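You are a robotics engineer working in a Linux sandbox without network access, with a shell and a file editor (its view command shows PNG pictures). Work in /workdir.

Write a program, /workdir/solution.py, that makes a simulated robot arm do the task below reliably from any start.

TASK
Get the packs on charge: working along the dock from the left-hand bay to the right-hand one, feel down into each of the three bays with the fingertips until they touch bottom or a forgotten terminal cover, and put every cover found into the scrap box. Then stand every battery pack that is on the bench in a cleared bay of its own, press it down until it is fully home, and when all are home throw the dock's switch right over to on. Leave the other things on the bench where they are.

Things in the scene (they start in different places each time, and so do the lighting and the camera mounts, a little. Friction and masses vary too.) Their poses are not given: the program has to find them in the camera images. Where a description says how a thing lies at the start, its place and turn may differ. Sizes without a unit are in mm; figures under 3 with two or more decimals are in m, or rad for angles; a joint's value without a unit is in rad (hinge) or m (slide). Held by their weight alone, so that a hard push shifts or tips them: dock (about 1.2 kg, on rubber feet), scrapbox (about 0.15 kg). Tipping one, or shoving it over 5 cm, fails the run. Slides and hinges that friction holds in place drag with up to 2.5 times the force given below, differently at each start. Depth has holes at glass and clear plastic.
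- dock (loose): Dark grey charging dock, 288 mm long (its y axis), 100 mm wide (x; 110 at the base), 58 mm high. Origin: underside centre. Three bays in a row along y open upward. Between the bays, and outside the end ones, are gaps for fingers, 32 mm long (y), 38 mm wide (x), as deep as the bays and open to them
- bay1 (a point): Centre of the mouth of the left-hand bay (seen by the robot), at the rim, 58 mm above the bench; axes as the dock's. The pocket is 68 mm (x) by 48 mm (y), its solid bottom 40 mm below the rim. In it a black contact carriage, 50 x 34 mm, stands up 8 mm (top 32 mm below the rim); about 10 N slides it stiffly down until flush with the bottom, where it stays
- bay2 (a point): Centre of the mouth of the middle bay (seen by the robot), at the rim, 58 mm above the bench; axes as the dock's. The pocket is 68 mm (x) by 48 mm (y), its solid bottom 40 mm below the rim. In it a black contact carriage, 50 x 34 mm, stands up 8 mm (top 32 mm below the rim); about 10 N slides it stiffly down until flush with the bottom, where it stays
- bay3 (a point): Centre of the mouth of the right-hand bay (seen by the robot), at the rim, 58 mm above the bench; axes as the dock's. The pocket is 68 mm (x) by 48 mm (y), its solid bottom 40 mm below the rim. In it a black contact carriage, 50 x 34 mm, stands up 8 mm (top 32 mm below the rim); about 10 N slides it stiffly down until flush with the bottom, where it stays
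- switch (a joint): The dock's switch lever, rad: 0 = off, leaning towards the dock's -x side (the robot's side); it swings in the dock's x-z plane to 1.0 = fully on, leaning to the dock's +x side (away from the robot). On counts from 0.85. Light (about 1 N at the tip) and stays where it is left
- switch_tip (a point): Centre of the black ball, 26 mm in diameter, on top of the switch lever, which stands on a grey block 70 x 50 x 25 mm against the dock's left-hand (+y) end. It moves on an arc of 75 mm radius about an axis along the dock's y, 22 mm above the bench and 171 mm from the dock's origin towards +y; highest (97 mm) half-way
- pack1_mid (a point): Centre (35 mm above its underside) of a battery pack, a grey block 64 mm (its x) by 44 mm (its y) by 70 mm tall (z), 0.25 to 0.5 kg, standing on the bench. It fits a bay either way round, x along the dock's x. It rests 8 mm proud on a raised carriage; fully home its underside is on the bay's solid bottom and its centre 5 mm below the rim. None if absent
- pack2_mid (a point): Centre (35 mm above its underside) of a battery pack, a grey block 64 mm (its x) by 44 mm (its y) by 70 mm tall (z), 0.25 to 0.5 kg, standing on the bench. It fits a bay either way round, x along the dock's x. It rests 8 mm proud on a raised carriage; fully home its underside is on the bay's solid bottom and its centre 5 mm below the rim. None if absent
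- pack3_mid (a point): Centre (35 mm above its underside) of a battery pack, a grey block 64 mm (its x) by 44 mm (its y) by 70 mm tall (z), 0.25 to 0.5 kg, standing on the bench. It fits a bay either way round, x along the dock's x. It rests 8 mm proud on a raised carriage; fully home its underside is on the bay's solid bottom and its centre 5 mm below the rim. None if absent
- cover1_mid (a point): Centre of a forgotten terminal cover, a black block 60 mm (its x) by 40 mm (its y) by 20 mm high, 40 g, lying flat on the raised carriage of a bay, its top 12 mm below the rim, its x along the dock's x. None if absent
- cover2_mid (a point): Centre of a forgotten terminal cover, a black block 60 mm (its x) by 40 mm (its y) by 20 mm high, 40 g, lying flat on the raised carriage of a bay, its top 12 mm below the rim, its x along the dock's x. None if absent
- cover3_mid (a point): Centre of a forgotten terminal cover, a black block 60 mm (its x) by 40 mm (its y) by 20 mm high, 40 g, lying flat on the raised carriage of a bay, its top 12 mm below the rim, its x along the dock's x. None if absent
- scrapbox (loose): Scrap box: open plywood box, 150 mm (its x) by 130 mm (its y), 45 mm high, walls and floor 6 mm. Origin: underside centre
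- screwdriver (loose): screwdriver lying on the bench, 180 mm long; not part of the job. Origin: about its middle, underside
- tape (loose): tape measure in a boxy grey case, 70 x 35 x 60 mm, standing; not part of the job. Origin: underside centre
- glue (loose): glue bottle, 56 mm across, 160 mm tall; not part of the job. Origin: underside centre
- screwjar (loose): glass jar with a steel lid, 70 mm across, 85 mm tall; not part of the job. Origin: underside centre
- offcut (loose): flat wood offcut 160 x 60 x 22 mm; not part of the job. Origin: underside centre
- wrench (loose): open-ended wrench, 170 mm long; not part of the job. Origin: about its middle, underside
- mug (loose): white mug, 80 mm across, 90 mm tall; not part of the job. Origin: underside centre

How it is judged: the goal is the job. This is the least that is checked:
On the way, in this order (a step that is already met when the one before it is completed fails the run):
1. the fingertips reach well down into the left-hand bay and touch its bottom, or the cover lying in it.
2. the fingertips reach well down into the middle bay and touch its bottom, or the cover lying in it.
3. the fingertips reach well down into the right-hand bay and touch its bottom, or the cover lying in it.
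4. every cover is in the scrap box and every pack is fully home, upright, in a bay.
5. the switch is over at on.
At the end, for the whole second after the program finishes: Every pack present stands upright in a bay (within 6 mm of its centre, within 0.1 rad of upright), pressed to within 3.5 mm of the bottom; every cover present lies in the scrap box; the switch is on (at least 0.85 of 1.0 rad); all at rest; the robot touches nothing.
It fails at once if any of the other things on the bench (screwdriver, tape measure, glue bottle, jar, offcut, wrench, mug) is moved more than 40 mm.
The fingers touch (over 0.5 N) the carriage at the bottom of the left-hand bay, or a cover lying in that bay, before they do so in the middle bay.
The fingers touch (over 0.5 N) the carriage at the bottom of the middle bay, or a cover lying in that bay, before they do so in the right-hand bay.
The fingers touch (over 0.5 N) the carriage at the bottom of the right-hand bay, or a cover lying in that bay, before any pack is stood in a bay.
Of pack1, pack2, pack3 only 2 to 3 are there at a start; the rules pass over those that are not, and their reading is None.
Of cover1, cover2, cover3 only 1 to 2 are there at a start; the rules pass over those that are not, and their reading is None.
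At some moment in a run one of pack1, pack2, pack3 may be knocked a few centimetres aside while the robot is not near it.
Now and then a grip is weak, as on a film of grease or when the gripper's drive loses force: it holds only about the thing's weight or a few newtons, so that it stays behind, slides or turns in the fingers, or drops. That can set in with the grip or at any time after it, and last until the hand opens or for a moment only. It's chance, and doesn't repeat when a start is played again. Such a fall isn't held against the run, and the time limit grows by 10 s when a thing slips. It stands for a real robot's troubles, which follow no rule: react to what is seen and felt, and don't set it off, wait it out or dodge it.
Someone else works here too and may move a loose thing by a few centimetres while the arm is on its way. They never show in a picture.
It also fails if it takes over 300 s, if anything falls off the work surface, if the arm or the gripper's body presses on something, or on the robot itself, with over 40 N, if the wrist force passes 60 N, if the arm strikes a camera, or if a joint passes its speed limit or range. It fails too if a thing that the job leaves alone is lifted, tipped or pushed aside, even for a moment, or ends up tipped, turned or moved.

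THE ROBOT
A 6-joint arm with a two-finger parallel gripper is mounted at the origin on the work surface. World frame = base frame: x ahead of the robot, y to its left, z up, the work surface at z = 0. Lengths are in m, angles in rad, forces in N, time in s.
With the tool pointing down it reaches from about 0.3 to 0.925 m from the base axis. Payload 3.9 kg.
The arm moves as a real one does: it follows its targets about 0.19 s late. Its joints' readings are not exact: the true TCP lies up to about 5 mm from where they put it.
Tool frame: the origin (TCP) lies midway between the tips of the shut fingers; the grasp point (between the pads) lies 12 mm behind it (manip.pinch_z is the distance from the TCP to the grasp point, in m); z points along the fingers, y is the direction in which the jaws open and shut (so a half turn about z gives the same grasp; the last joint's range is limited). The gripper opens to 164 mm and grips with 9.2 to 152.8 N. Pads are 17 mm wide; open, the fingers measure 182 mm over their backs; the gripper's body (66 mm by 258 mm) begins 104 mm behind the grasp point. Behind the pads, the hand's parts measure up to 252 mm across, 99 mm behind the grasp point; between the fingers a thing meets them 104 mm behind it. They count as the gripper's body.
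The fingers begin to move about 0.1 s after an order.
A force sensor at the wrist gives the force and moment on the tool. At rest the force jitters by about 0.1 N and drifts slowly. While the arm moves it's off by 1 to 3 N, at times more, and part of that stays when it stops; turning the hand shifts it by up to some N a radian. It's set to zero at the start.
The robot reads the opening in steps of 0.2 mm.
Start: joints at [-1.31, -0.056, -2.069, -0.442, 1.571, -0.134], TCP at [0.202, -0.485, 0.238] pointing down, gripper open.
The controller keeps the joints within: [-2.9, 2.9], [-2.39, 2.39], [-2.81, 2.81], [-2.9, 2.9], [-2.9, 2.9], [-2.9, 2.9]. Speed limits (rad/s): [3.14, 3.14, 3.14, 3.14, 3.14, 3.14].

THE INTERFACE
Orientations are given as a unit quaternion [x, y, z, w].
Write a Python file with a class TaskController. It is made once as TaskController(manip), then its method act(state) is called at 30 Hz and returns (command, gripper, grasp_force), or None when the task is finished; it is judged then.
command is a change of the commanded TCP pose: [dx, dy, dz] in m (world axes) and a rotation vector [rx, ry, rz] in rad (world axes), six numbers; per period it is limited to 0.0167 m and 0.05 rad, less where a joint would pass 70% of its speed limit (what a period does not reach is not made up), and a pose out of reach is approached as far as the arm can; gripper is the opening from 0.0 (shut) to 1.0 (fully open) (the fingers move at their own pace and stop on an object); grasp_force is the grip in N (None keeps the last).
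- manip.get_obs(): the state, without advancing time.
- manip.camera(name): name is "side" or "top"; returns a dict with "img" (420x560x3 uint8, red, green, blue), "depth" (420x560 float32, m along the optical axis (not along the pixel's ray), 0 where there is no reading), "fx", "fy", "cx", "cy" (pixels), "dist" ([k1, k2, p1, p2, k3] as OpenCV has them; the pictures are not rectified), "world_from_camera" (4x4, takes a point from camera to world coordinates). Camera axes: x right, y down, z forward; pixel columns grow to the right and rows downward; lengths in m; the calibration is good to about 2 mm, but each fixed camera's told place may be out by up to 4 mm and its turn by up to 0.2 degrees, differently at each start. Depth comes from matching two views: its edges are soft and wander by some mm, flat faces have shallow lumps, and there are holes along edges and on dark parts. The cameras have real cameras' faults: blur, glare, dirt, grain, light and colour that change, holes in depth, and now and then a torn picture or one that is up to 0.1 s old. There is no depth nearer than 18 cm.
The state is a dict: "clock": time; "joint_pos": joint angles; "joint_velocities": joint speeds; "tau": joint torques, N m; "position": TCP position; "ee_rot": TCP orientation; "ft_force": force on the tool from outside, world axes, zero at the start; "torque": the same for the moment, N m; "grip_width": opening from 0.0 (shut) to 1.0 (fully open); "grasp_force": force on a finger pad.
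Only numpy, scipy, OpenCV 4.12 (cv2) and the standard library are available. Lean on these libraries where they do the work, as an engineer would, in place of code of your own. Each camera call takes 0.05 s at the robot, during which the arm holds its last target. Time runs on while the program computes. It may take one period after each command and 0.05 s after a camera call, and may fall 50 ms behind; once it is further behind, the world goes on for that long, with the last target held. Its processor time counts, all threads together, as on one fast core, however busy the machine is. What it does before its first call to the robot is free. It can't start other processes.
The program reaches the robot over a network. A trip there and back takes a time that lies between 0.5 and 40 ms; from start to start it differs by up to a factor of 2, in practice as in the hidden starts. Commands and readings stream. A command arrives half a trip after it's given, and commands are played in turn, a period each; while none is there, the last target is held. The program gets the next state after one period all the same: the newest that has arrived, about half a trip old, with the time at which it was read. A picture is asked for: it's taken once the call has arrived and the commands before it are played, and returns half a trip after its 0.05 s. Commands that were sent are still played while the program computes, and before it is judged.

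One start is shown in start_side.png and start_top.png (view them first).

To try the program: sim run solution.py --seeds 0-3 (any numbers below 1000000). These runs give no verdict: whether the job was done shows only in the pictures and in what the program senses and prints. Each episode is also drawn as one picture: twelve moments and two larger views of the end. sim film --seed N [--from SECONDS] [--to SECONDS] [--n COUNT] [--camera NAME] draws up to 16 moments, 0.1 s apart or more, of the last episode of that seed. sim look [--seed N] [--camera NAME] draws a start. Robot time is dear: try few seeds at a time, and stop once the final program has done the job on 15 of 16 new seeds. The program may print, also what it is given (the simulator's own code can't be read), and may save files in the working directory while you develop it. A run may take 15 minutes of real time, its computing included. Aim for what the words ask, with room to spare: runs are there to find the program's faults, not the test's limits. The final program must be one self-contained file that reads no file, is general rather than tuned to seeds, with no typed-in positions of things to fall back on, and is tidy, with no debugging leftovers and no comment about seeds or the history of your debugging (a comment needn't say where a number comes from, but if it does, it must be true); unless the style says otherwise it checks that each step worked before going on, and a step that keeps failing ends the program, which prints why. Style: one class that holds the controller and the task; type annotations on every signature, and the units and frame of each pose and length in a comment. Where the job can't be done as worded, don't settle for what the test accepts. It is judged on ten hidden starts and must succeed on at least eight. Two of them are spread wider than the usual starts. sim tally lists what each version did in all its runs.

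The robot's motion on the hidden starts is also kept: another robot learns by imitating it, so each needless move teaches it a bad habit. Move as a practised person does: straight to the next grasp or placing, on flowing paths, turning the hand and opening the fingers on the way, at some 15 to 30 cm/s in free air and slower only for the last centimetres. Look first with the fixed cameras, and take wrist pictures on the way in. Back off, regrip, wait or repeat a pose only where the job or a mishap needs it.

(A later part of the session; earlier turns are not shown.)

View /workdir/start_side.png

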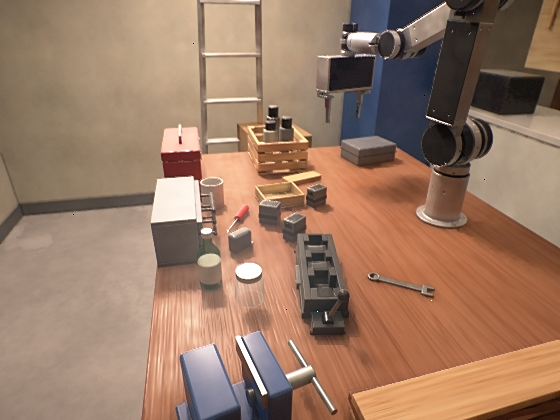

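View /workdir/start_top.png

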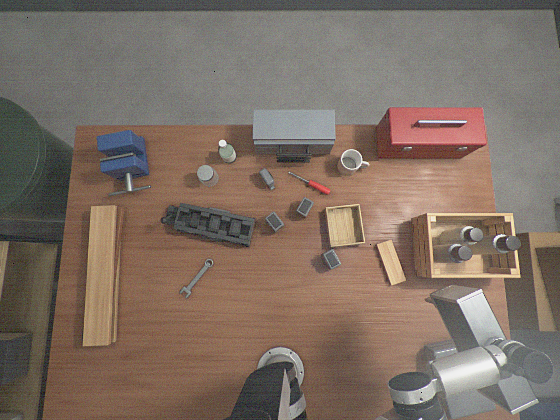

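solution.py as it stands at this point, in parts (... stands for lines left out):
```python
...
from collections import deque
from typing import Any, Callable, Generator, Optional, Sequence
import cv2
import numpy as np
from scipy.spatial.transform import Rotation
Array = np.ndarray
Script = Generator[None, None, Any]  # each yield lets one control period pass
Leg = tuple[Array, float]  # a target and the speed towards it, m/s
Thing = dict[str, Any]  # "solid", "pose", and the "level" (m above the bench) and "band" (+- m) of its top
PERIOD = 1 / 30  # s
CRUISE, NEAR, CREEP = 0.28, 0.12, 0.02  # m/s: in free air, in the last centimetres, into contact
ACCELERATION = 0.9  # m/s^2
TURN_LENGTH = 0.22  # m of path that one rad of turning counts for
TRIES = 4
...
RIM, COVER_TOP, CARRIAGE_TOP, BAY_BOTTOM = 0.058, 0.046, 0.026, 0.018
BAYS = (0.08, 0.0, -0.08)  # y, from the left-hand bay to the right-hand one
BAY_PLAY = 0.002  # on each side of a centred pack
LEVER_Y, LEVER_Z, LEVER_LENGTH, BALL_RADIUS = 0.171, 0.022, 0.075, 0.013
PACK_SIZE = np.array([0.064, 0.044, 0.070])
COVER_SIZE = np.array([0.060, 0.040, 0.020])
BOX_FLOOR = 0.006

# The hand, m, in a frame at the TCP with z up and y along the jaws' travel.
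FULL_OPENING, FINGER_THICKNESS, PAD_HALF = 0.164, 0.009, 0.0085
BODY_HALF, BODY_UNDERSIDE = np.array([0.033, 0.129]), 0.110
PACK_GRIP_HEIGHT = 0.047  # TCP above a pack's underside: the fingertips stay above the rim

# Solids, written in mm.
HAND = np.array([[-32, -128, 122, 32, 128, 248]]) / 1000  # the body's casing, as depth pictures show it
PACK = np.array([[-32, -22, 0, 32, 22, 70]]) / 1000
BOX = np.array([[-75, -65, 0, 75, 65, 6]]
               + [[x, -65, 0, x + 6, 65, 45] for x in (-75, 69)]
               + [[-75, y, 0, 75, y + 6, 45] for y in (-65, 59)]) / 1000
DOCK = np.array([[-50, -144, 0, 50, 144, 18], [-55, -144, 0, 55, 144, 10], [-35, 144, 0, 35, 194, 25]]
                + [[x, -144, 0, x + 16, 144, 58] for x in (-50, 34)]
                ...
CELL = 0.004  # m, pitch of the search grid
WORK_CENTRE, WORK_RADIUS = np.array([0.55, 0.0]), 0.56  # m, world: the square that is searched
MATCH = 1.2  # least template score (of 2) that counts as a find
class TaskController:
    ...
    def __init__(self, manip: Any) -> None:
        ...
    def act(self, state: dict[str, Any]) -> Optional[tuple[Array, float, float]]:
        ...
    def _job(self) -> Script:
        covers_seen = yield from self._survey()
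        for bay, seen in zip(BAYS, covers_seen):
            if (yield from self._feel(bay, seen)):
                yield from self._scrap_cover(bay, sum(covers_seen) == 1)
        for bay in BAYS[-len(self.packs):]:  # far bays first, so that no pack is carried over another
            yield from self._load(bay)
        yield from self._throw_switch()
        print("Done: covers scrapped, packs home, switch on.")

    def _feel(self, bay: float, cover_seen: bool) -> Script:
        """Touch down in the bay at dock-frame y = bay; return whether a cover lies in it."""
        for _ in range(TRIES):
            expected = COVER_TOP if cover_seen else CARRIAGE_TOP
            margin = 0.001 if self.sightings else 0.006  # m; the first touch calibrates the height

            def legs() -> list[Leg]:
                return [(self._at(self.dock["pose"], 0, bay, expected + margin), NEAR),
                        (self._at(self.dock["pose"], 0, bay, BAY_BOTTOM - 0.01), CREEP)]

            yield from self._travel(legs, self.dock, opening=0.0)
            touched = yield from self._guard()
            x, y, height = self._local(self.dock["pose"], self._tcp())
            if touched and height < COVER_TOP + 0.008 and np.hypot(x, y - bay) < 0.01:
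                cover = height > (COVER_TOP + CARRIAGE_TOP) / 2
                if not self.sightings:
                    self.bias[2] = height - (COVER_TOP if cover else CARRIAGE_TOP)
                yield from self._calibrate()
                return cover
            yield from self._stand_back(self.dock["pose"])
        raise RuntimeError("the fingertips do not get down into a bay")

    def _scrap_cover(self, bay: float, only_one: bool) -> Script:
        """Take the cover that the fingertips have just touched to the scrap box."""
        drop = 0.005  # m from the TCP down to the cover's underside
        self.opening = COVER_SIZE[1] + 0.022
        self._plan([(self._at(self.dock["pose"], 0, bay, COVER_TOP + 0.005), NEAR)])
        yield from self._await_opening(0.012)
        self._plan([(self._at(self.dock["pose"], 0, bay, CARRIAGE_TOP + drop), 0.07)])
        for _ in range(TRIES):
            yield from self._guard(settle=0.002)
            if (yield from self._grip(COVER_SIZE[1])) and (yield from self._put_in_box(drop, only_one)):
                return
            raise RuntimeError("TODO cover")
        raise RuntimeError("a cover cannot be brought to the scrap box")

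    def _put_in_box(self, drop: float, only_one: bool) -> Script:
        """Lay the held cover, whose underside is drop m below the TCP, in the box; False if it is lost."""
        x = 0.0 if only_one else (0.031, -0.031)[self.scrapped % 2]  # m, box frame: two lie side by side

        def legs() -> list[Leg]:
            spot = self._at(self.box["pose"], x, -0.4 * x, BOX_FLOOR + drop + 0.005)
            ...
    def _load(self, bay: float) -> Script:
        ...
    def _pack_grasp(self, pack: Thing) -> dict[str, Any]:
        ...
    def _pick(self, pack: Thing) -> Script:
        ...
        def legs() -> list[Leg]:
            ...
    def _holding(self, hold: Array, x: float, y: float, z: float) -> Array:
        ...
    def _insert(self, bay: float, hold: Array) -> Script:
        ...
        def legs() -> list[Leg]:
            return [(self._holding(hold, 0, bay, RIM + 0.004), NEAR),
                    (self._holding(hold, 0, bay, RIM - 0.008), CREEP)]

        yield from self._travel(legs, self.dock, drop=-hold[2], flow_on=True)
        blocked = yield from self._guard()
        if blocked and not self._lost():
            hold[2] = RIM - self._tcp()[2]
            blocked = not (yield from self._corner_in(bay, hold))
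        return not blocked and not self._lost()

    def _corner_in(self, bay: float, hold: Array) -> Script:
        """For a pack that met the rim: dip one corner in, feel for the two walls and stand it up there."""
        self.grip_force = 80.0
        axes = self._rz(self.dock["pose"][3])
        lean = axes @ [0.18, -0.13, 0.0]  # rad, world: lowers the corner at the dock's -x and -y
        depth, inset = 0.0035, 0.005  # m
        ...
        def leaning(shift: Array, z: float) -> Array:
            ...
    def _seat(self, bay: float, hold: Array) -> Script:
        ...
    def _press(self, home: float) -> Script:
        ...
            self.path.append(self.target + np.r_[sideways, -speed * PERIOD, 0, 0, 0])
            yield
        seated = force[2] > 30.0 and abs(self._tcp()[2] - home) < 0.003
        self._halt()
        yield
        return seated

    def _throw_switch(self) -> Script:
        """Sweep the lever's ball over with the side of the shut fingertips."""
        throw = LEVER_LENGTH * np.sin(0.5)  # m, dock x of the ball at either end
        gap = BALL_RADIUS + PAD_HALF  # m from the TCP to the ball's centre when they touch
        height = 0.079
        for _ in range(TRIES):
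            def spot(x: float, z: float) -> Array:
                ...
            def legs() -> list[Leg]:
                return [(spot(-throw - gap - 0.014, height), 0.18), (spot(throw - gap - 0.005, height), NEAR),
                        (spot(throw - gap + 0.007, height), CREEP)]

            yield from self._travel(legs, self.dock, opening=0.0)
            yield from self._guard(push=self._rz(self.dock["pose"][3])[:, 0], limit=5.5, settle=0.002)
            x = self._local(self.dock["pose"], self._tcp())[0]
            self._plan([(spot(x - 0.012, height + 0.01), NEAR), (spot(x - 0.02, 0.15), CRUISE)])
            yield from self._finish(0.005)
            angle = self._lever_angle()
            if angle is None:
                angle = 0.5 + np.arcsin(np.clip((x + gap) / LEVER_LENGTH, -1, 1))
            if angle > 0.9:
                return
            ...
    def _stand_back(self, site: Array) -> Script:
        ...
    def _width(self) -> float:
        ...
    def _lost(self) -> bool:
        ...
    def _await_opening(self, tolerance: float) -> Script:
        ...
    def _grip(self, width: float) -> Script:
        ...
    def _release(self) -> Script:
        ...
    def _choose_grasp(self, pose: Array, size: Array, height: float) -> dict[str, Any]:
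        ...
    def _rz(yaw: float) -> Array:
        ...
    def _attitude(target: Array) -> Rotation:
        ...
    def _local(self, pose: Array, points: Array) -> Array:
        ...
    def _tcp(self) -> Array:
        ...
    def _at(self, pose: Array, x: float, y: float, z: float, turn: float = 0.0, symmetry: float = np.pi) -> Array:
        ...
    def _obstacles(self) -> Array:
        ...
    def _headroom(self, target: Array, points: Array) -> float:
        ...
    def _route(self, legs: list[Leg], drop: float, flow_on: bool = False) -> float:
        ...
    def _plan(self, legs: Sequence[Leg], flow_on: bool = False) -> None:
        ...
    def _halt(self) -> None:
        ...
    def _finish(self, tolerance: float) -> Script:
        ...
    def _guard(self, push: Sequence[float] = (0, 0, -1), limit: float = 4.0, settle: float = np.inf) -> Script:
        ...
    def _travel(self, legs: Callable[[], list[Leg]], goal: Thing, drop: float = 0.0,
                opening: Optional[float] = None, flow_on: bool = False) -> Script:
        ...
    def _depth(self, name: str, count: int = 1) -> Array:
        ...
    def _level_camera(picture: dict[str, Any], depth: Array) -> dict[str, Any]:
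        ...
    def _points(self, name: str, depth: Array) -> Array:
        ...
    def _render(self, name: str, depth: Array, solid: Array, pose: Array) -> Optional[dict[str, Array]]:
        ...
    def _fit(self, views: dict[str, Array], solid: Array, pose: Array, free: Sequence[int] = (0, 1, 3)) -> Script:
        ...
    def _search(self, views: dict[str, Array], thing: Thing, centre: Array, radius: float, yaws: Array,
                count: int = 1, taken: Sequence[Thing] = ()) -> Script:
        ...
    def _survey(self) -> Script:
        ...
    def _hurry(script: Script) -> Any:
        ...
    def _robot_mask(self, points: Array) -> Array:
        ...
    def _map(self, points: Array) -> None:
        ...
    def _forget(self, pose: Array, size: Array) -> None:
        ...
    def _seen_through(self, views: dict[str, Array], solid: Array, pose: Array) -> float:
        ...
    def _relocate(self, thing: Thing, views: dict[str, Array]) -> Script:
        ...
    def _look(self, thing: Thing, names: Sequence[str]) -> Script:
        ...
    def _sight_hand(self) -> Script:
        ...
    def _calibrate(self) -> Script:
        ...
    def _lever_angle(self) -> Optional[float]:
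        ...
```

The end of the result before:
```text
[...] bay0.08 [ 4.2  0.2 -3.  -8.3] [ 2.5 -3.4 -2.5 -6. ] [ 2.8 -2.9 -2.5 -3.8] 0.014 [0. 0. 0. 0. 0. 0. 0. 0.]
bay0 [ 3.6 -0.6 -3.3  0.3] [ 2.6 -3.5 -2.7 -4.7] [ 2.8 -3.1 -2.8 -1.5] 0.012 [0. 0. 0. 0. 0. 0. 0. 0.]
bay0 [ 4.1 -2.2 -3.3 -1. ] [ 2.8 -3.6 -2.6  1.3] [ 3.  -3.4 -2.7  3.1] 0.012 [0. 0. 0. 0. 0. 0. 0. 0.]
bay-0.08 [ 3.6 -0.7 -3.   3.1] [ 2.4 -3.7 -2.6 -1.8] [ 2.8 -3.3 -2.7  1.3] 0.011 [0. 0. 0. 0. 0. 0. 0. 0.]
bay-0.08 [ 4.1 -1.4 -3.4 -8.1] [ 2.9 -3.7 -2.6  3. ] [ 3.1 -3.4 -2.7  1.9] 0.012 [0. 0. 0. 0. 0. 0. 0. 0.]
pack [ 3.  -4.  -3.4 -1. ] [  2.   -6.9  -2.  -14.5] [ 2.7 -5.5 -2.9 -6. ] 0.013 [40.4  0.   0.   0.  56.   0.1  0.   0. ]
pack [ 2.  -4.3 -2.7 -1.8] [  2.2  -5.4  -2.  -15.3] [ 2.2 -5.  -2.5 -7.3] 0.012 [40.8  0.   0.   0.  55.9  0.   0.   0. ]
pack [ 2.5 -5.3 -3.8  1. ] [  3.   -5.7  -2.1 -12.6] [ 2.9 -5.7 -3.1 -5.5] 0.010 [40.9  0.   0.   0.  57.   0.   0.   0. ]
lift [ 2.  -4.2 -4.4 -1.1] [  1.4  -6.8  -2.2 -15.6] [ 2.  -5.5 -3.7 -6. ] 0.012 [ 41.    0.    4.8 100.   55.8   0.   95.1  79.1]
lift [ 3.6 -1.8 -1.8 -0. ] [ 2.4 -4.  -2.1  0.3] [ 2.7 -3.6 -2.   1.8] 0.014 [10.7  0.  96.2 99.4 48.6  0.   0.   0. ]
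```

```bash
cd /workdir; sed -i 's/\[\[-32, -128, 122, 32, 128, 248\]\]/[[-32, -128, 125, 32, 128, 251]]/' solution.py
cat > dev_tail.py <<'E'

import pickle,time,traceback
np.set_printoptions(precision=1,suppress=True,linewidth=200)
Base=TaskController
def wrap(name):
    f=getattr(Base,name)
    def g(s,*a,**k):
        t=s.state['clock']; r=yield from f(s,*a,**k)
        if name!='_look' or r:
            print('%5.1f-%5.1f'%(t,s.state['clock']),name,r*1e3 if isinstance(r,np.ndarray) else r if not isinstance(r,(dict,list)) else '', 'tcp',s._local(s.dock['pose'],s._tcp())*1e3,'w %.1f'%(s._width()*1e3),'bias',s.bias*1e3)
        return r
    return g
class TaskController(Base):
    def __init__(s,m):
        super().__init__(m); s.log=[]; s.pics=[]; s.hs=[]
    def act(s,st):
        try: r=super().act(st)
        except Exception: traceback.print_exc(); r=None
        s.log.append((s.target.copy(),s.opening,st))
        if r is None:
            import os; pickle.dump((s.log,s.pics,s.hs,s.cameras,s.dock,s.box),open('data/r_%s.pkl'%s.key,'wb'))
        return r
    def _depth(s,n,count=1):
        d=super()._depth(n,count); s.pics.append((n,s.state,d.astype('f2') if 0 else d)); return d
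    def _survey(s):
        r=yield from super()._survey(); s.key='%d_%d'%tuple(s.dock['pose'][:2]*1e3); print('key',s.key,r,len(s.packs)); return r
    def _fit(s,views,solid,pose,*a,**k):
        r=yield from super()._fit(views,solid,pose,*a,**k)
        if solid is HAND: s.hs.append((s.state['clock'],list(views),s.state['position'],r))
        return r
for n in('_feel','_put_in_box','_pick','_insert','_corner_in','_press','_throw_switch','_look','_relocate','_stand_back'):
    setattr(TaskController,n,wrap(n))
E
cat solution.py dev_tail.py > dev.py; sim run dev.py --seeds 0-2
```

```text
seed 0: ran (41.13 s, 0.51 s of it while the program computed)
  peaks (forces smoothed over 0.04 s; joint_speed as a share of its limit): {'wrist_N': 51.09, 'joint_speed': 0.4}
  printed:
    key 529_247 [False, False, True] 3
      0.0-  5.5 _feel False tcp [ 1.3 79.  24.5] w 0.4 bias [-2.8 -0.3  3. ]
      5.5-  7.2 _feel False tcp [ 0.1  0.1 24. ] w 0.4 bias [-2.8 -0.3  3. ]
      7.2-  8.8 _feel True tcp [  0.1 -79.8  43.7] w 0.4 bias [-2.8 -0.5  3. ]
     10.3- 13.6 _put_in_box True tcp [ 180.9 -496.3   17. ] w 46.6 bias [-2.8 -0.5  3. ]
     13.6- 16.1 _pick [  0.4   0.  -47.5   0. ] tcp [  19.5 -447.7   47.5] w 43.9 bias [-2.8 -0.5  3. ]
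     16.1- 19.6 _insert True tcp [ -0.2  80.1 101.6] w 43.9 bias [-2.8 -0.5  3. ]
     19.6- 20.8 _press True tcp [ 0.3 80.4 66.3] w 43.4 bias [-2.8 -0.5  3. ]
     21.0- 24.4 _pick [  0.2   0.  -47.5   0. ] tcp [ -47.7 -245.5   47.5] w 43.9 bias [-2.8 -0.5  3. ]
     24.4- 27.4 _insert True tcp [ -0.    0.2 101.4] w 43.9 bias [-2.8 -0.5  3. ]
     27.4- 28.5 _press True tcp [ 0.4  0.4 66.4] w 43.4 bias [-2.8 -0.5  3. ]
     28.7- 31.8 _pick [  0.6   0.  -47.4   0. ] tcp [  50.8 -308.2   47.4] w 43.9 bias [-2.8 -0.5  3. ]
     31.8- 34.6 _insert True tcp [ -0.4 -79.9 101.8] w 43.9 bias [-2.8 -0.5  3. ]
     34.6- 35.7 _press True tcp [  0.1 -79.7  65.8] w 43.7 bias [-2.8 -0.5  3. ]
     35.9- 39.8 _throw_switch None tcp [ -1.1 170.6 145.9] w 0.4 bias [-2.8 -0.5  3. ]
    Done: covers scrapped, packs home, switch on.
seed 1: ran (44.21 s, 0.59 s of it while the program computed)
  peaks (forces smoothed over 0.04 s; joint_speed as a share of its limit): {'wrist_N': 48.66, 'joint_speed': 0.35}
  printed:
    key 572_258 [True, True, False] 2
      0.0-  5.5 _feel True tcp [-0.5 81.7 44.4] w 0.4 bias [ 2.3 -2.9  3.4]
      7.1- 11.0 _put_in_box True tcp [-170.2 -541.    17.1] w 45.7 bias [ 2.3 -2.9  3.4]
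     11.0- 14.4 _feel True tcp [-0.2 -0.1 44. ] w 0.4 bias [ 2.6 -3.2  3.4]
     15.9- 19.7 _put_in_box True tcp [-224.  -501.4   17. ] w 45.7 bias [ 2.6 -3.2  3.4]
     19.7- 23.1 _feel False tcp [ -0.2 -80.2  23.8] w 0.4 bias [ 2.8 -3.3  3.4]
     23.1- 26.3 _pick [  1.8   0.  -47.5   0. ] tcp [-193.9 -290.7   47.5] w 43.9 bias [ 2.8 -3.3  3.4]
     26.3- 29.2 _insert True tcp [ -1.5  -0.2 101.6] w 43.9 bias [ 2.8 -3.3  3.4]
     29.2- 30.3 _press True tcp [-0.6 -0.1 66.4] w 43.7 bias [ 2.8 -3.3  3.4]
     30.5- 34.3 _pick [ -1.5   0.  -47.5   0. ] tcp [-298.7 -421.1   47.5] w 43.9 bias [ 2.8 -3.3  3.4]
     34.3- 37.5 _insert True tcp [  1.6 -80.2 101.5] w 43.9 bias [ 2.8 -3.3  3.4]
     37.5- 38.6 _press True tcp [  2.4 -80.2  66.6] w 43.4 bias [ 2.8 -3.3  3.4]
     38.9- 42.8 _throw_switch None tcp [  1.1 170.4 146.4] w 0.4 bias [ 2.8 -3.3  3.4]
    Done: covers scrapped, packs home, switch on.
seed 2: stopped at 47.86 s: the force at the wrist passed 60 N (47.86 s, 0.51 s of it while the program computed)
  peaks (forces smoothed over 0.04 s; joint_speed as a share of its limit): {'wrist_N': 60.18, 'joint_speed': 0.38}; upsets: ['pack1 was moved 19 mm at 9.1 s']
  printed:
    key 444_155 [False, True, False] 3
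      0.0-  5.0 _feel False tcp [ 2.  81.5 24.5] w 0.4 bias [-1.9 -1.1  2.7]
      5.0-  6.6 _feel True tcp [-0.4  0.9 44.2] w 0.4 bias [-1.8 -1.8  2.7]
      8.0- 11.1 _put_in_box True tcp [ 181.4 -331.2   17. ] w 46.6 bias [-1.8 -1.8  2.7]
     13.9- 14.3 _relocate True tcp [  0.7 -80.3  25.6] w 0.4 bias [-1.8 -1.8  2.7]
     11.1- 14.3 _feel False tcp [  0.5 -80.2  25.6] w 0.4 bias [-1.7 -1.9  2.7]
     14.3- 16.9 _pick [ -0.4   0.  -47.4   0. ] tcp [ 126.  -182.2   47.4] w 43.9 bias [-1.7 -1.9  2.7]
     19.2- 23.3 _corner_in True tcp [ -1.6  79.2 102.2] w 43.4 bias [-1.4 -0.7  2.7]
     16.9- 23.3 _insert True tcp [ -1.6  79.2 102.2] w 43.4 bias [-1.4 -0.7  2.7]
     23.3- 24.4 _press True tcp [-0.8 80.  65.7] w 43.7 bias [-1.4 -0.7  2.7]
     24.6- 27.6 _pick [ -0.9   0.  -47.5   0. ] tcp [240.4 -92.9  47.5] w 43.9 bias [-1.4 -0.7  2.7]
     30.2- 34.4 _corner_in True tcp [ -1.4  -0.8 101.7] w 43.4 bias [-1.8 -2.5  2.7]
     27.6- 34.4 _insert True tcp [ -1.4  -0.8 101.7] w 43.4 bias [-1.8 -2.5  2.7]
     34.4- 35.5 _press True tcp [-0.4 -0.1 65.1] w 43.4 bias [-1.8 -2.5  2.7]
     35.7- 39.8 _pick [  -1.1    0.   -47.5 1570.8] tcp [ 155.8 -492.3   47.5] w 63.8 bias [-1.8 -2.5  2.7]
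     43.0- 46.7 _corner_in True tcp [  0.3 -78.7 102.3] w 63.6 bias [-0.6 -2.7  2.7]
     39.8- 46.7 _insert True tcp [  0.3 -78.7 102.3] w 63.6 bias [-0.6 -2.7  2.7]
     46.7- 47.8 _press True tcp [  0.4 -78.2  65. ] w 63.6 bias [-0.6 -2.7  2.7]
seed 0 drawn, picture: /workdir/pics/film_21_0.png
seed 1 drawn, picture: /workdir/pics/film_21_1.png
seed 2 drawn, picture: /workdir/pics/film_21_2.png
3 run
```

View /workdir/pics/film_21_1.png

```bash
cd /workdir; cat > lg.py <<'E'
import pickle,sys,numpy as np
np.set_printoptions(precision=1,suppress=True,linewidth=200,floatmode='fixed')
log,pics,hs,cams,dock,box=pickle.load(open('data/r_%s.pkl'%sys.argv[1],'rb'))
p=dock['pose']; c,s=np.cos(p[3]),np.sin(p[3]); R=np.array([[c,-s,0],[s,c,0],[0,0,1]])
for a in sys.argv[2:]:
  t0,t1,k=map(float,a.split(':')); print()
  for q,o,st in [l for l in log if t0<=l[2]['clock']<=t1][::int(k)]:
    print('%.2f'%st['clock'],(q[:3]-p[:3])@R*1e3,(st['position']-p[:3])@R*1e3,st['ft_force']@R,'%.1f'%(st['grip_width']*164))
E
python lg.py 444_155 18.6:24.7:2 46.5:48:1; python lg.py 529_247 4.6:6.2:1 19.2:21.2:1 37.3:39.8:2
```

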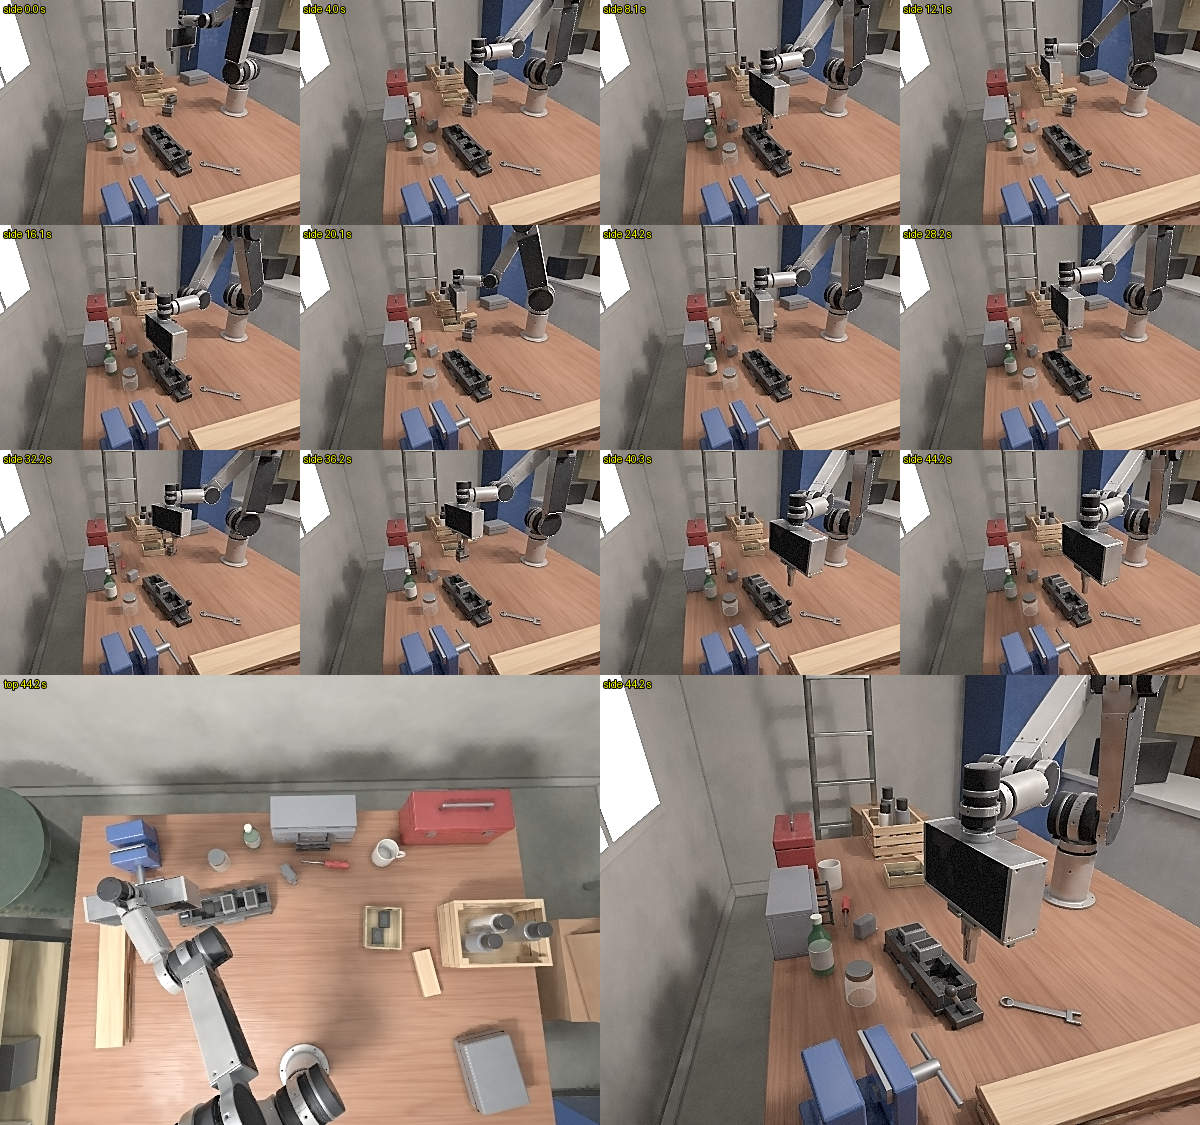

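```text

4.61 [-1.3 78.1 56.6] [-2.9 73.1 85.2] [-0.2  1.2 -0.1] 0.4
4.64 [-1.3 78.1 52.6] [-2.6 74.5 81.1] [-0.2  0.5 -1.3] 0.4
4.67 [-1.3 78.1 48.6] [-2.0 75.8 77.3] [-0.2 -0.6 -0.1] 0.4
4.71 [-1.3 78.1 44.6] [-1.6 76.7 73.5] [-0.5 -0.5  0.8] 0.4
4.74 [-1.3 78.1 40.6] [-1.3 77.3 69.6] [-0.0 -0.6  0.5] 0.4
4.78 [-1.3 78.1 36.8] [-1.2 77.7 65.6] [-1.0 -0.9  0.3] 0.4
4.81 [-1.3 78.1 34.0] [-1.1 77.9 61.5] [-0.6 -0.9 -0.2] 0.4
4.84 [-1.3 78.1 32.1] [-1.1 78.1 57.5] [-0.7 -0.6 -0.1] 0.4
4.88 [-1.3 78.1 31.2] [-1.1 78.2 53.5] [-0.4 -0.9 -0.3] 0.4
4.91 [-1.3 78.1 30.5] [-1.1 78.3 49.5] [ 0.2 -0.3 -0.2] 0.4
4.94 [-1.3 78.1 29.8] [-1.1 78.3 45.8] [-0.0  0.1 -0.1] 0.4
4.97 [-1.3 78.1 29.2] [-1.2 78.2 42.5] [-0.4 -0.8 -1.0] 0.4
5.01 [-1.3 78.1 28.5] [-1.3 78.2 39.6] [ 0.0 -0.6 -1.1] 0.4
5.04 [-1.3 78.1 27.8] [-1.3 78.1 37.3] [-0.6 -0.6 -1.3] 0.4
5.08 [-1.3 78.1 27.2] [-1.3 78.1 35.4] [-0.6 -0.8 -1.4] 0.4
5.11 [-1.3 78.1 26.5] [-1.3 78.2 33.9] [-1.4 -0.5 -1.1] 0.4
5.14 [-1.3 78.1 25.8] [-1.3 78.2 32.6] [-1.5 -0.9 -1.5] 0.4
5.17 [-1.3 78.1 25.2] [-1.2 78.2 31.5] [-0.8 -1.2 -0.5] 0.4
5.21 [-1.3 78.1 24.5] [-1.2 78.2 30.5] [-0.5 -0.8 -0.3] 0.4
5.24 [-1.3 78.1 23.8] [-1.2 78.2 29.6] [-0.4 -0.7  0.1] 0.4
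5.28 [-1.1 78.3 29.0] [-1.1 78.3 29.0] [-5.7 -5.0 10.5] 0.4
5.31 [-1.1 78.3 29.0] [-1.1 78.3 28.3] [-5.7 -5.0  9.3] 0.4
5.47 [-1.1 78.3 29.8] [-1.4 78.1 27.5] [-0.6 -0.2  0.4] 0.4
5.51 [-1.1 78.3 31.1] [-1.6 77.9 27.5] [-0.8 -0.6  0.1] 0.4
5.54 [-1.1 78.3 33.6] [-1.8 77.8 27.5] [-0.6 -0.3 -0.1] 0.4
5.58 [-1.1 78.3 37.1] [-1.9 77.7 27.7] [-0.9 -0.3 -0.4] 0.4
5.61 [-1.1 78.3 41.7] [-1.9 77.7 28.0] [-0.8 -0.1 -0.6] 0.4
5.64 [-1.1 78.3 47.2] [-1.9 77.7 28.7] [-1.1 -0.4 -1.0] 0.4
5.67 [-1.1 78.3 53.7] [-1.9 77.7 29.8] [-0.2 -0.2 -0.9] 0.4
5.71 [-1.1 78.3 60.7] [-1.9 77.7 31.5] [-0.1 -1.0 -1.1] 0.4
5.74 [-1.1 78.3 66.7] [-1.9 77.7 34.0] [-0.2 -0.7 -0.9] 0.4
5.78 [-1.1 78.3 71.8] [-1.8 77.8 37.2] [-0.5 -1.1 -1.7] 0.4
5.81 [-1.1 77.8 75.9] [-1.7 77.9 41.3] [-0.1 -0.5 -1.0] 0.4
5.84 [-1.1 75.9 79.4] [-1.5 78.0 46.1] [ 0.0 -0.9 -1.6] 0.4
5.88 [-1.2 72.4 82.4] [-1.3 78.1 51.3] [-0.0 -1.0  0.4] 0.4
5.91 [-1.3 67.3 84.8] [-1.2 78.3 56.6] [ 0.3 -0.6  0.6] 0.4
5.94 [-1.4 60.9 86.6] [-1.1 78.3 61.8] [0.4 1.0 1.2] 0.4
5.97 [-1.6 53.3 87.7] [-1.1 77.8 66.6] [0.1 0.8 1.4] 0.4
6.01 [-1.7 44.6 88.3] [-1.1 76.6 71.0] [-1.6  1.4  0.7] 0.4
6.04 [-1.9 35.3 88.3] [-0.8 74.8 75.2] [0.2 1.9 1.4] 0.4
6.08 [-2.1 26.4 87.9] [-0.4 71.8 79.0] [-0.6  3.2  1.8] 0.4
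6.11 [-2.2 18.6 86.9] [-0.3 67.7 82.0] [-0.4  2.6  1.7] 0.4
6.14 [-2.4 11.8 85.4] [-0.3 62.3 84.3] [-1.4  2.0  1.6] 0.4
6.17 [-2.5  6.4 83.2] [-0.4 55.8 86.0] [-1.3  0.6  3.2] 0.4

19.22 [ -3.0  79.0 108.1] [ -2.8  77.8 115.7] [-1.3 -0.0 -3.1] 43.9
19.25 [ -3.0  79.0 107.4] [ -2.8  78.0 114.3] [-1.5 -0.3 -3.5] 43.9
19.28 [ -3.0  79.0 106.8] [ -2.7  78.2 113.1] [-1.2 -0.2 -3.8] 43.9
19.32 [ -3.0  79.0 106.1] [ -2.7  78.4 112.1] [-0.9 -0.6 -3.5] 43.9
19.35 [ -3.0  79.0 105.4] [ -2.7  78.5 111.2] [-0.7 -0.6 -3.9] 43.9
19.38 [ -3.0  79.0 104.8] [ -2.7  78.6 110.3] [-0.8 -0.5 -3.6] 43.9
19.42 [ -3.0  79.0 104.1] [ -2.7  78.7 109.5] [-0.7 -0.2 -3.3] 43.9
19.45 [ -3.0  79.0 103.4] [ -2.7  78.8 108.9] [-0.8  0.3 -2.1] 43.9
19.48 [ -3.0  79.0 102.8] [ -2.6  79.0 108.3] [-0.8  1.2 -2.2] 43.9
19.52 [ -3.0  79.0 102.1] [ -2.6  79.0 107.6] [-0.4  0.9 -1.9] 43.9
19.55 [ -3.0  79.0 101.4] [ -2.7  79.0 106.8] [-0.5  1.1 -2.5] 43.9
19.58 [ -3.0  79.0 100.8] [ -2.7  79.1 106.1] [-0.2  1.5 -2.3] 43.9
19.62 [ -3.0  79.0 100.5] [ -2.8  79.1 105.3] [-0.5  1.6 -2.2] 43.9
19.65 [-3.0 79.0 98.5] [ -2.8  79.1 104.6] [-0.7  1.8 -1.9] 43.9
19.68 [-3.0 79.0 96.5] [ -2.8  79.0 103.9] [-0.8  1.3 -2.5] 43.7
19.72 [-3.0 79.0 94.5] [ -2.9  79.0 103.2] [-1.1  1.4 -1.9] 43.4
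19.75 [-3.0 79.0 92.5] [ -2.8  79.1 102.5] [-1.0  1.1 -1.5] 43.4
19.78 [-3.0 79.0 90.5] [ -2.8  79.1 101.6] [-0.6  0.9 -1.7] 43.4
19.82 [-3.0 79.0 88.5] [ -2.8  79.1 100.4] [-0.9  0.6 -1.5] 43.4
19.85 [-3.0 79.0 86.5] [-2.8 79.1 99.1] [-1.0  0.8 -2.3] 43.4
19.88 [-3.0 79.0 84.5] [-2.8 79.1 97.5] [-1.3  1.0 -2.2] 43.4
19.92 [-3.0 79.0 82.5] [-2.8 79.1 95.8] [-0.6  1.2 -1.4] 43.4
19.95 [-3.0 79.0 80.5] [-2.8 79.1 94.0] [-0.7  1.1 -1.4] 43.4
19.98 [-3.0 79.0 78.5] [-2.8 79.1 92.1] [-0.5  1.6 -1.5] 43.4
20.02 [-3.0 79.0 76.5] [-2.8 79.1 90.2] [-0.9  2.3 -2.2] 43.4
20.05 [-3.0 79.0 75.9] [-2.8 79.1 88.3] [-0.8  1.8 -2.1] 43.4
20.08 [-3.0 79.0 75.3] [-2.8 79.1 86.4] [-0.7  2.5 -2.3] 43.4
20.12 [-3.0 79.0 74.7] [-2.8 79.1 84.4] [-0.3  2.4 -1.6] 43.4
20.15 [-3.0 79.0 74.1] [-2.9 79.1 82.5] [-0.3  2.3 -1.3] 43.4
20.18 [-3.0 79.0 73.5] [-2.9 79.1 80.8] [-0.7  2.9 -1.5] 43.4
20.22 [-3.0 79.1 72.9] [-3.0 79.1 79.4] [-1.3  2.8 -1.4] 43.4
20.25 [-3.0 79.1 72.3] [-3.0 79.1 78.2] [-0.9  3.0 -1.7] 43.4
20.28 [-3.0 79.1 71.7] [-3.0 79.1 77.1] [-0.7  2.7 -1.2] 43.4
20.32 [-3.0 79.2 71.1] [-3.0 79.1 76.2] [-0.5  3.1 -1.4] 43.4
20.35 [-3.1 79.2 70.5] [-3.0 79.1 75.4] [-2.7  1.6  4.9] 43.4
20.38 [-3.1 79.2 69.9] [-2.7 79.2 75.0] [-3.9 -1.9  7.7] 43.4
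20.42 [-3.2 79.1 69.3] [-2.7 79.2 74.4] [-4.2 -1.3  7.1] 43.4
20.45 [-3.2 79.1 68.7] [-2.7 79.2 73.8] [-4.4 -1.0  6.9] 43.4
20.48 [-3.3 79.1 68.1] [-2.7 79.2 73.2] [-4.4 -1.4  7.2] 43.4
20.52 [-3.3 79.1 67.5] [-2.7 79.2 72.5] [-4.5 -1.4  7.1] 43.4
20.55 [-3.4 79.1 66.9] [-2.7 79.2 71.9] [-4.2 -1.3  6.9] 43.4
20.58 [-3.4 79.1 66.3] [-2.7 79.2 71.3] [-3.9 -1.1  7.2] 43.4
20.62 [-3.5 79.1 66.0] [-2.7 79.2 70.7] [-3.6 -1.2  6.8] 43.4
20.65 [-3.5 79.1 65.8] [-2.8 79.2 70.1] [-3.4 -1.4  6.8] 43.4
20.68 [-3.5 79.1 65.6] [-2.8 79.2 69.6] [-3.2 -1.4  6.7] 43.4
20.72 [-3.8 78.9 65.3] [-2.6 79.3 69.4] [-13.2  -9.4  25.8] 43.4
20.75 [-2.4 79.3 69.3] [-2.4 79.3 69.3] [-18.8 -13.3  34.8] 43.4
20.78 [-2.4 79.3 69.3] [-2.3 79.3 69.3] [-21.7 -15.9  40.0] 43.4
20.82 [-2.4 79.3 69.3] [-2.1 79.5 69.3] [-17.7 -13.2  35.9] 43.4
20.85 [-2.4 79.3 69.3] [-2.1 79.5 69.3] [-16.0 -11.8  32.3] 43.4
20.88 [-2.4 79.3 69.3] [-2.1 79.5 69.3] [-14.6 -10.3  32.1] 43.4
20.92 [-2.4 79.3 69.3] [-2.2 79.4 69.3] [ 0.3 -1.4  4.5] 44.1
20.95 [-2.4 79.3 69.3] [-2.7 79.0 68.7] [-2.1  0.3 -0.5] 46.8
20.98 [-2.4 79.3 70.0] [-3.1 78.6 68.3] [-1.1 -0.2 -0.7] 50.6
21.02 [-2.4 79.3 71.4] [-3.3 78.5 68.1] [-1.0 -0.2 -0.3] 53.3
21.05 [-2.4 79.3 73.9] [-3.3 78.5 68.1] [-0.7 -0.4 -0.0] 54.6
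21.08 [-2.4 79.3 77.5] [-3.3 78.5 68.2] [-0.4 -0.4  0.2] 55.3
21.12 [-2.4 79.3 82.0] [-3.3 78.5 68.3] [-0.3  0.1 -0.6] 55.5
21.15 [-2.4 79.3 87.5] [-3.3 78.5 68.8] [-0.4  0.1 -0.8] 55.8
21.18 [-2.4 79.3 94.1] [-3.3 78.5 69.8] [-0.6 -0.3 -1.1] 55.8

37.33 [-71.7 161.8 131.5] [-58.1 117.7 144.6] [ 0.1 -0.0  1.0] 0.4
37.39 [-73.7 168.6 122.8] [-61.7 130.1 142.6] [ 0.2 -1.1  1.8] 0.4
37.46 [-74.1 170.0 113.0] [-65.5 142.7 138.7] [-1.2 -0.5 -0.2] 0.4
37.52 [-74.1 170.0 101.3] [-68.7 153.6 132.9] [-1.2  0.3 -0.2] 0.4
37.59 [-73.7 170.0  90.4] [-71.0 161.0 125.3] [-1.0  1.4  0.0] 0.4
37.66 [-69.8 170.0  84.0] [-71.9 165.7 116.5] [-1.4  0.2  1.3] 0.4
37.73 [-62.0 170.0  82.0] [-72.1 168.3 106.8] [-0.8  0.1  0.4] 0.4
37.79 [-54.0 170.0  82.0] [-71.4 169.3  97.4] [-2.6  0.1 -1.0] 0.4
37.86 [-46.0 170.0  82.0] [-68.8 169.5  90.1] [-2.7 -0.5 -1.0] 0.4
37.92 [-38.0 170.0  82.0] [-63.8 169.3  85.7] [-1.3 -1.0 -1.1] 0.4
37.99 [-30.0 170.0  82.0] [-56.6 169.6  84.0] [-0.9  0.1 -1.2] 0.4
38.06 [-22.0 170.0  82.0] [-48.6 170.2  83.7] [-3.1 -0.3  2.3] 0.4
38.12 [-14.0 170.0  82.0] [-41.0 170.6  83.4] [-3.3 -0.5  3.3] 0.4
38.19 [ -6.0 170.0  82.0] [-33.1 170.5  83.1] [-2.4 -0.2  2.5] 0.4
38.26 [  1.8 170.0  82.0] [-25.1 170.4  82.8] [-2.8  0.1  1.4] 0.4
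38.33 [  6.3 170.0  82.0] [-17.1 170.3  82.7] [-1.0  0.4  1.8] 0.4
38.39 [  8.0 170.0  82.0] [ -9.2 170.2  82.5] [-1.0 -0.6  1.6] 0.4
38.46 [  9.4 170.0  82.0] [ -2.4 170.0  82.4] [-0.4  0.8  0.2] 0.4
38.52 [ 10.7 170.0  82.0] [  2.3 169.8  82.1] [-0.9  0.1 -0.6] 0.4
38.59 [ 12.0 170.0  82.0] [  5.5 169.6  82.0] [-1.6 -0.2 -1.4] 0.4
38.66 [ 13.4 170.0  82.0] [  7.8 169.6  82.0] [-1.7 -0.2 -1.2] 0.4
38.73 [ 14.7 170.0  82.0] [  9.6 169.7  82.0] [-1.6  0.1 -1.2] 0.4
38.79 [ 16.0 170.0  82.0] [ 11.2 169.7  82.1] [-1.2 -0.4 -1.0] 0.4
38.86 [ 17.4 170.0  82.0] [ 12.6 169.8  82.2] [-2.0 -0.1 -0.8] 0.4
38.92 [ 18.6 170.0  82.0] [ 14.0 169.8  82.2] [-1.5 -0.3 -0.7] 0.4
38.99 [ 18.4 170.0  82.3] [ 14.7 169.9  81.9] [-8.6 -1.2  2.5] 0.4
39.06 [ 14.9 170.0  84.4] [ 15.9 170.0  82.0] [-7.3 -1.3  1.7] 0.4
39.12 [  9.6 170.0  89.3] [ 16.6 169.9  82.0] [-6.2 -0.5  0.1] 0.4
39.19 [  5.2 170.0  99.2] [ 16.4 169.8  82.4] [-3.5  1.1 -4.5] 0.4
39.26 [  1.7 170.0 111.9] [ 15.3 169.4  85.1] [ 0.3 -0.5 -1.9] 0.4
39.33 [ -1.2 170.0 126.6] [ 12.2 169.4  90.6] [-1.1  0.5 -2.0] 0.4
39.39 [ -3.3 170.0 139.0] [  8.3 169.3  98.9] [-0.3 -0.2 -0.3] 0.4
39.46 [ -4.5 170.0 147.5] [  4.2 169.0 109.3] [-2.9  0.0 -0.4] 0.4
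39.52 [ -5.0 170.0 151.4] [  1.2 169.1 121.3] [-1.1 -0.2 -0.0] 0.4
39.59 [ -5.3 170.0 153.0] [ -0.8 169.4 132.8] [-1.0  0.0  1.8] 0.4
39.66 [ -5.3 170.0 153.0] [ -2.3 169.5 141.6] [-0.7  0.0  1.8] 0.4
39.73 [ -5.3 170.0 153.0] [ -3.3 169.5 147.2] [-0.3 -0.4  1.8] 0.4
Traceback (most recent call last):
  File "/workdir/lg.py", line 3, in <module>
    log,pics,hs,cams,dock,box=pickle.load(open('data/r_%s.pkl'%sys.argv[1],'rb'))
                                          ~~~~^^^^^^^^^^^^^^^^^^^^^^^^^^^^^^^^^^
FileNotFoundError: [Errno 2] No such file or directory: 'data/r_444_155.pkl'
```

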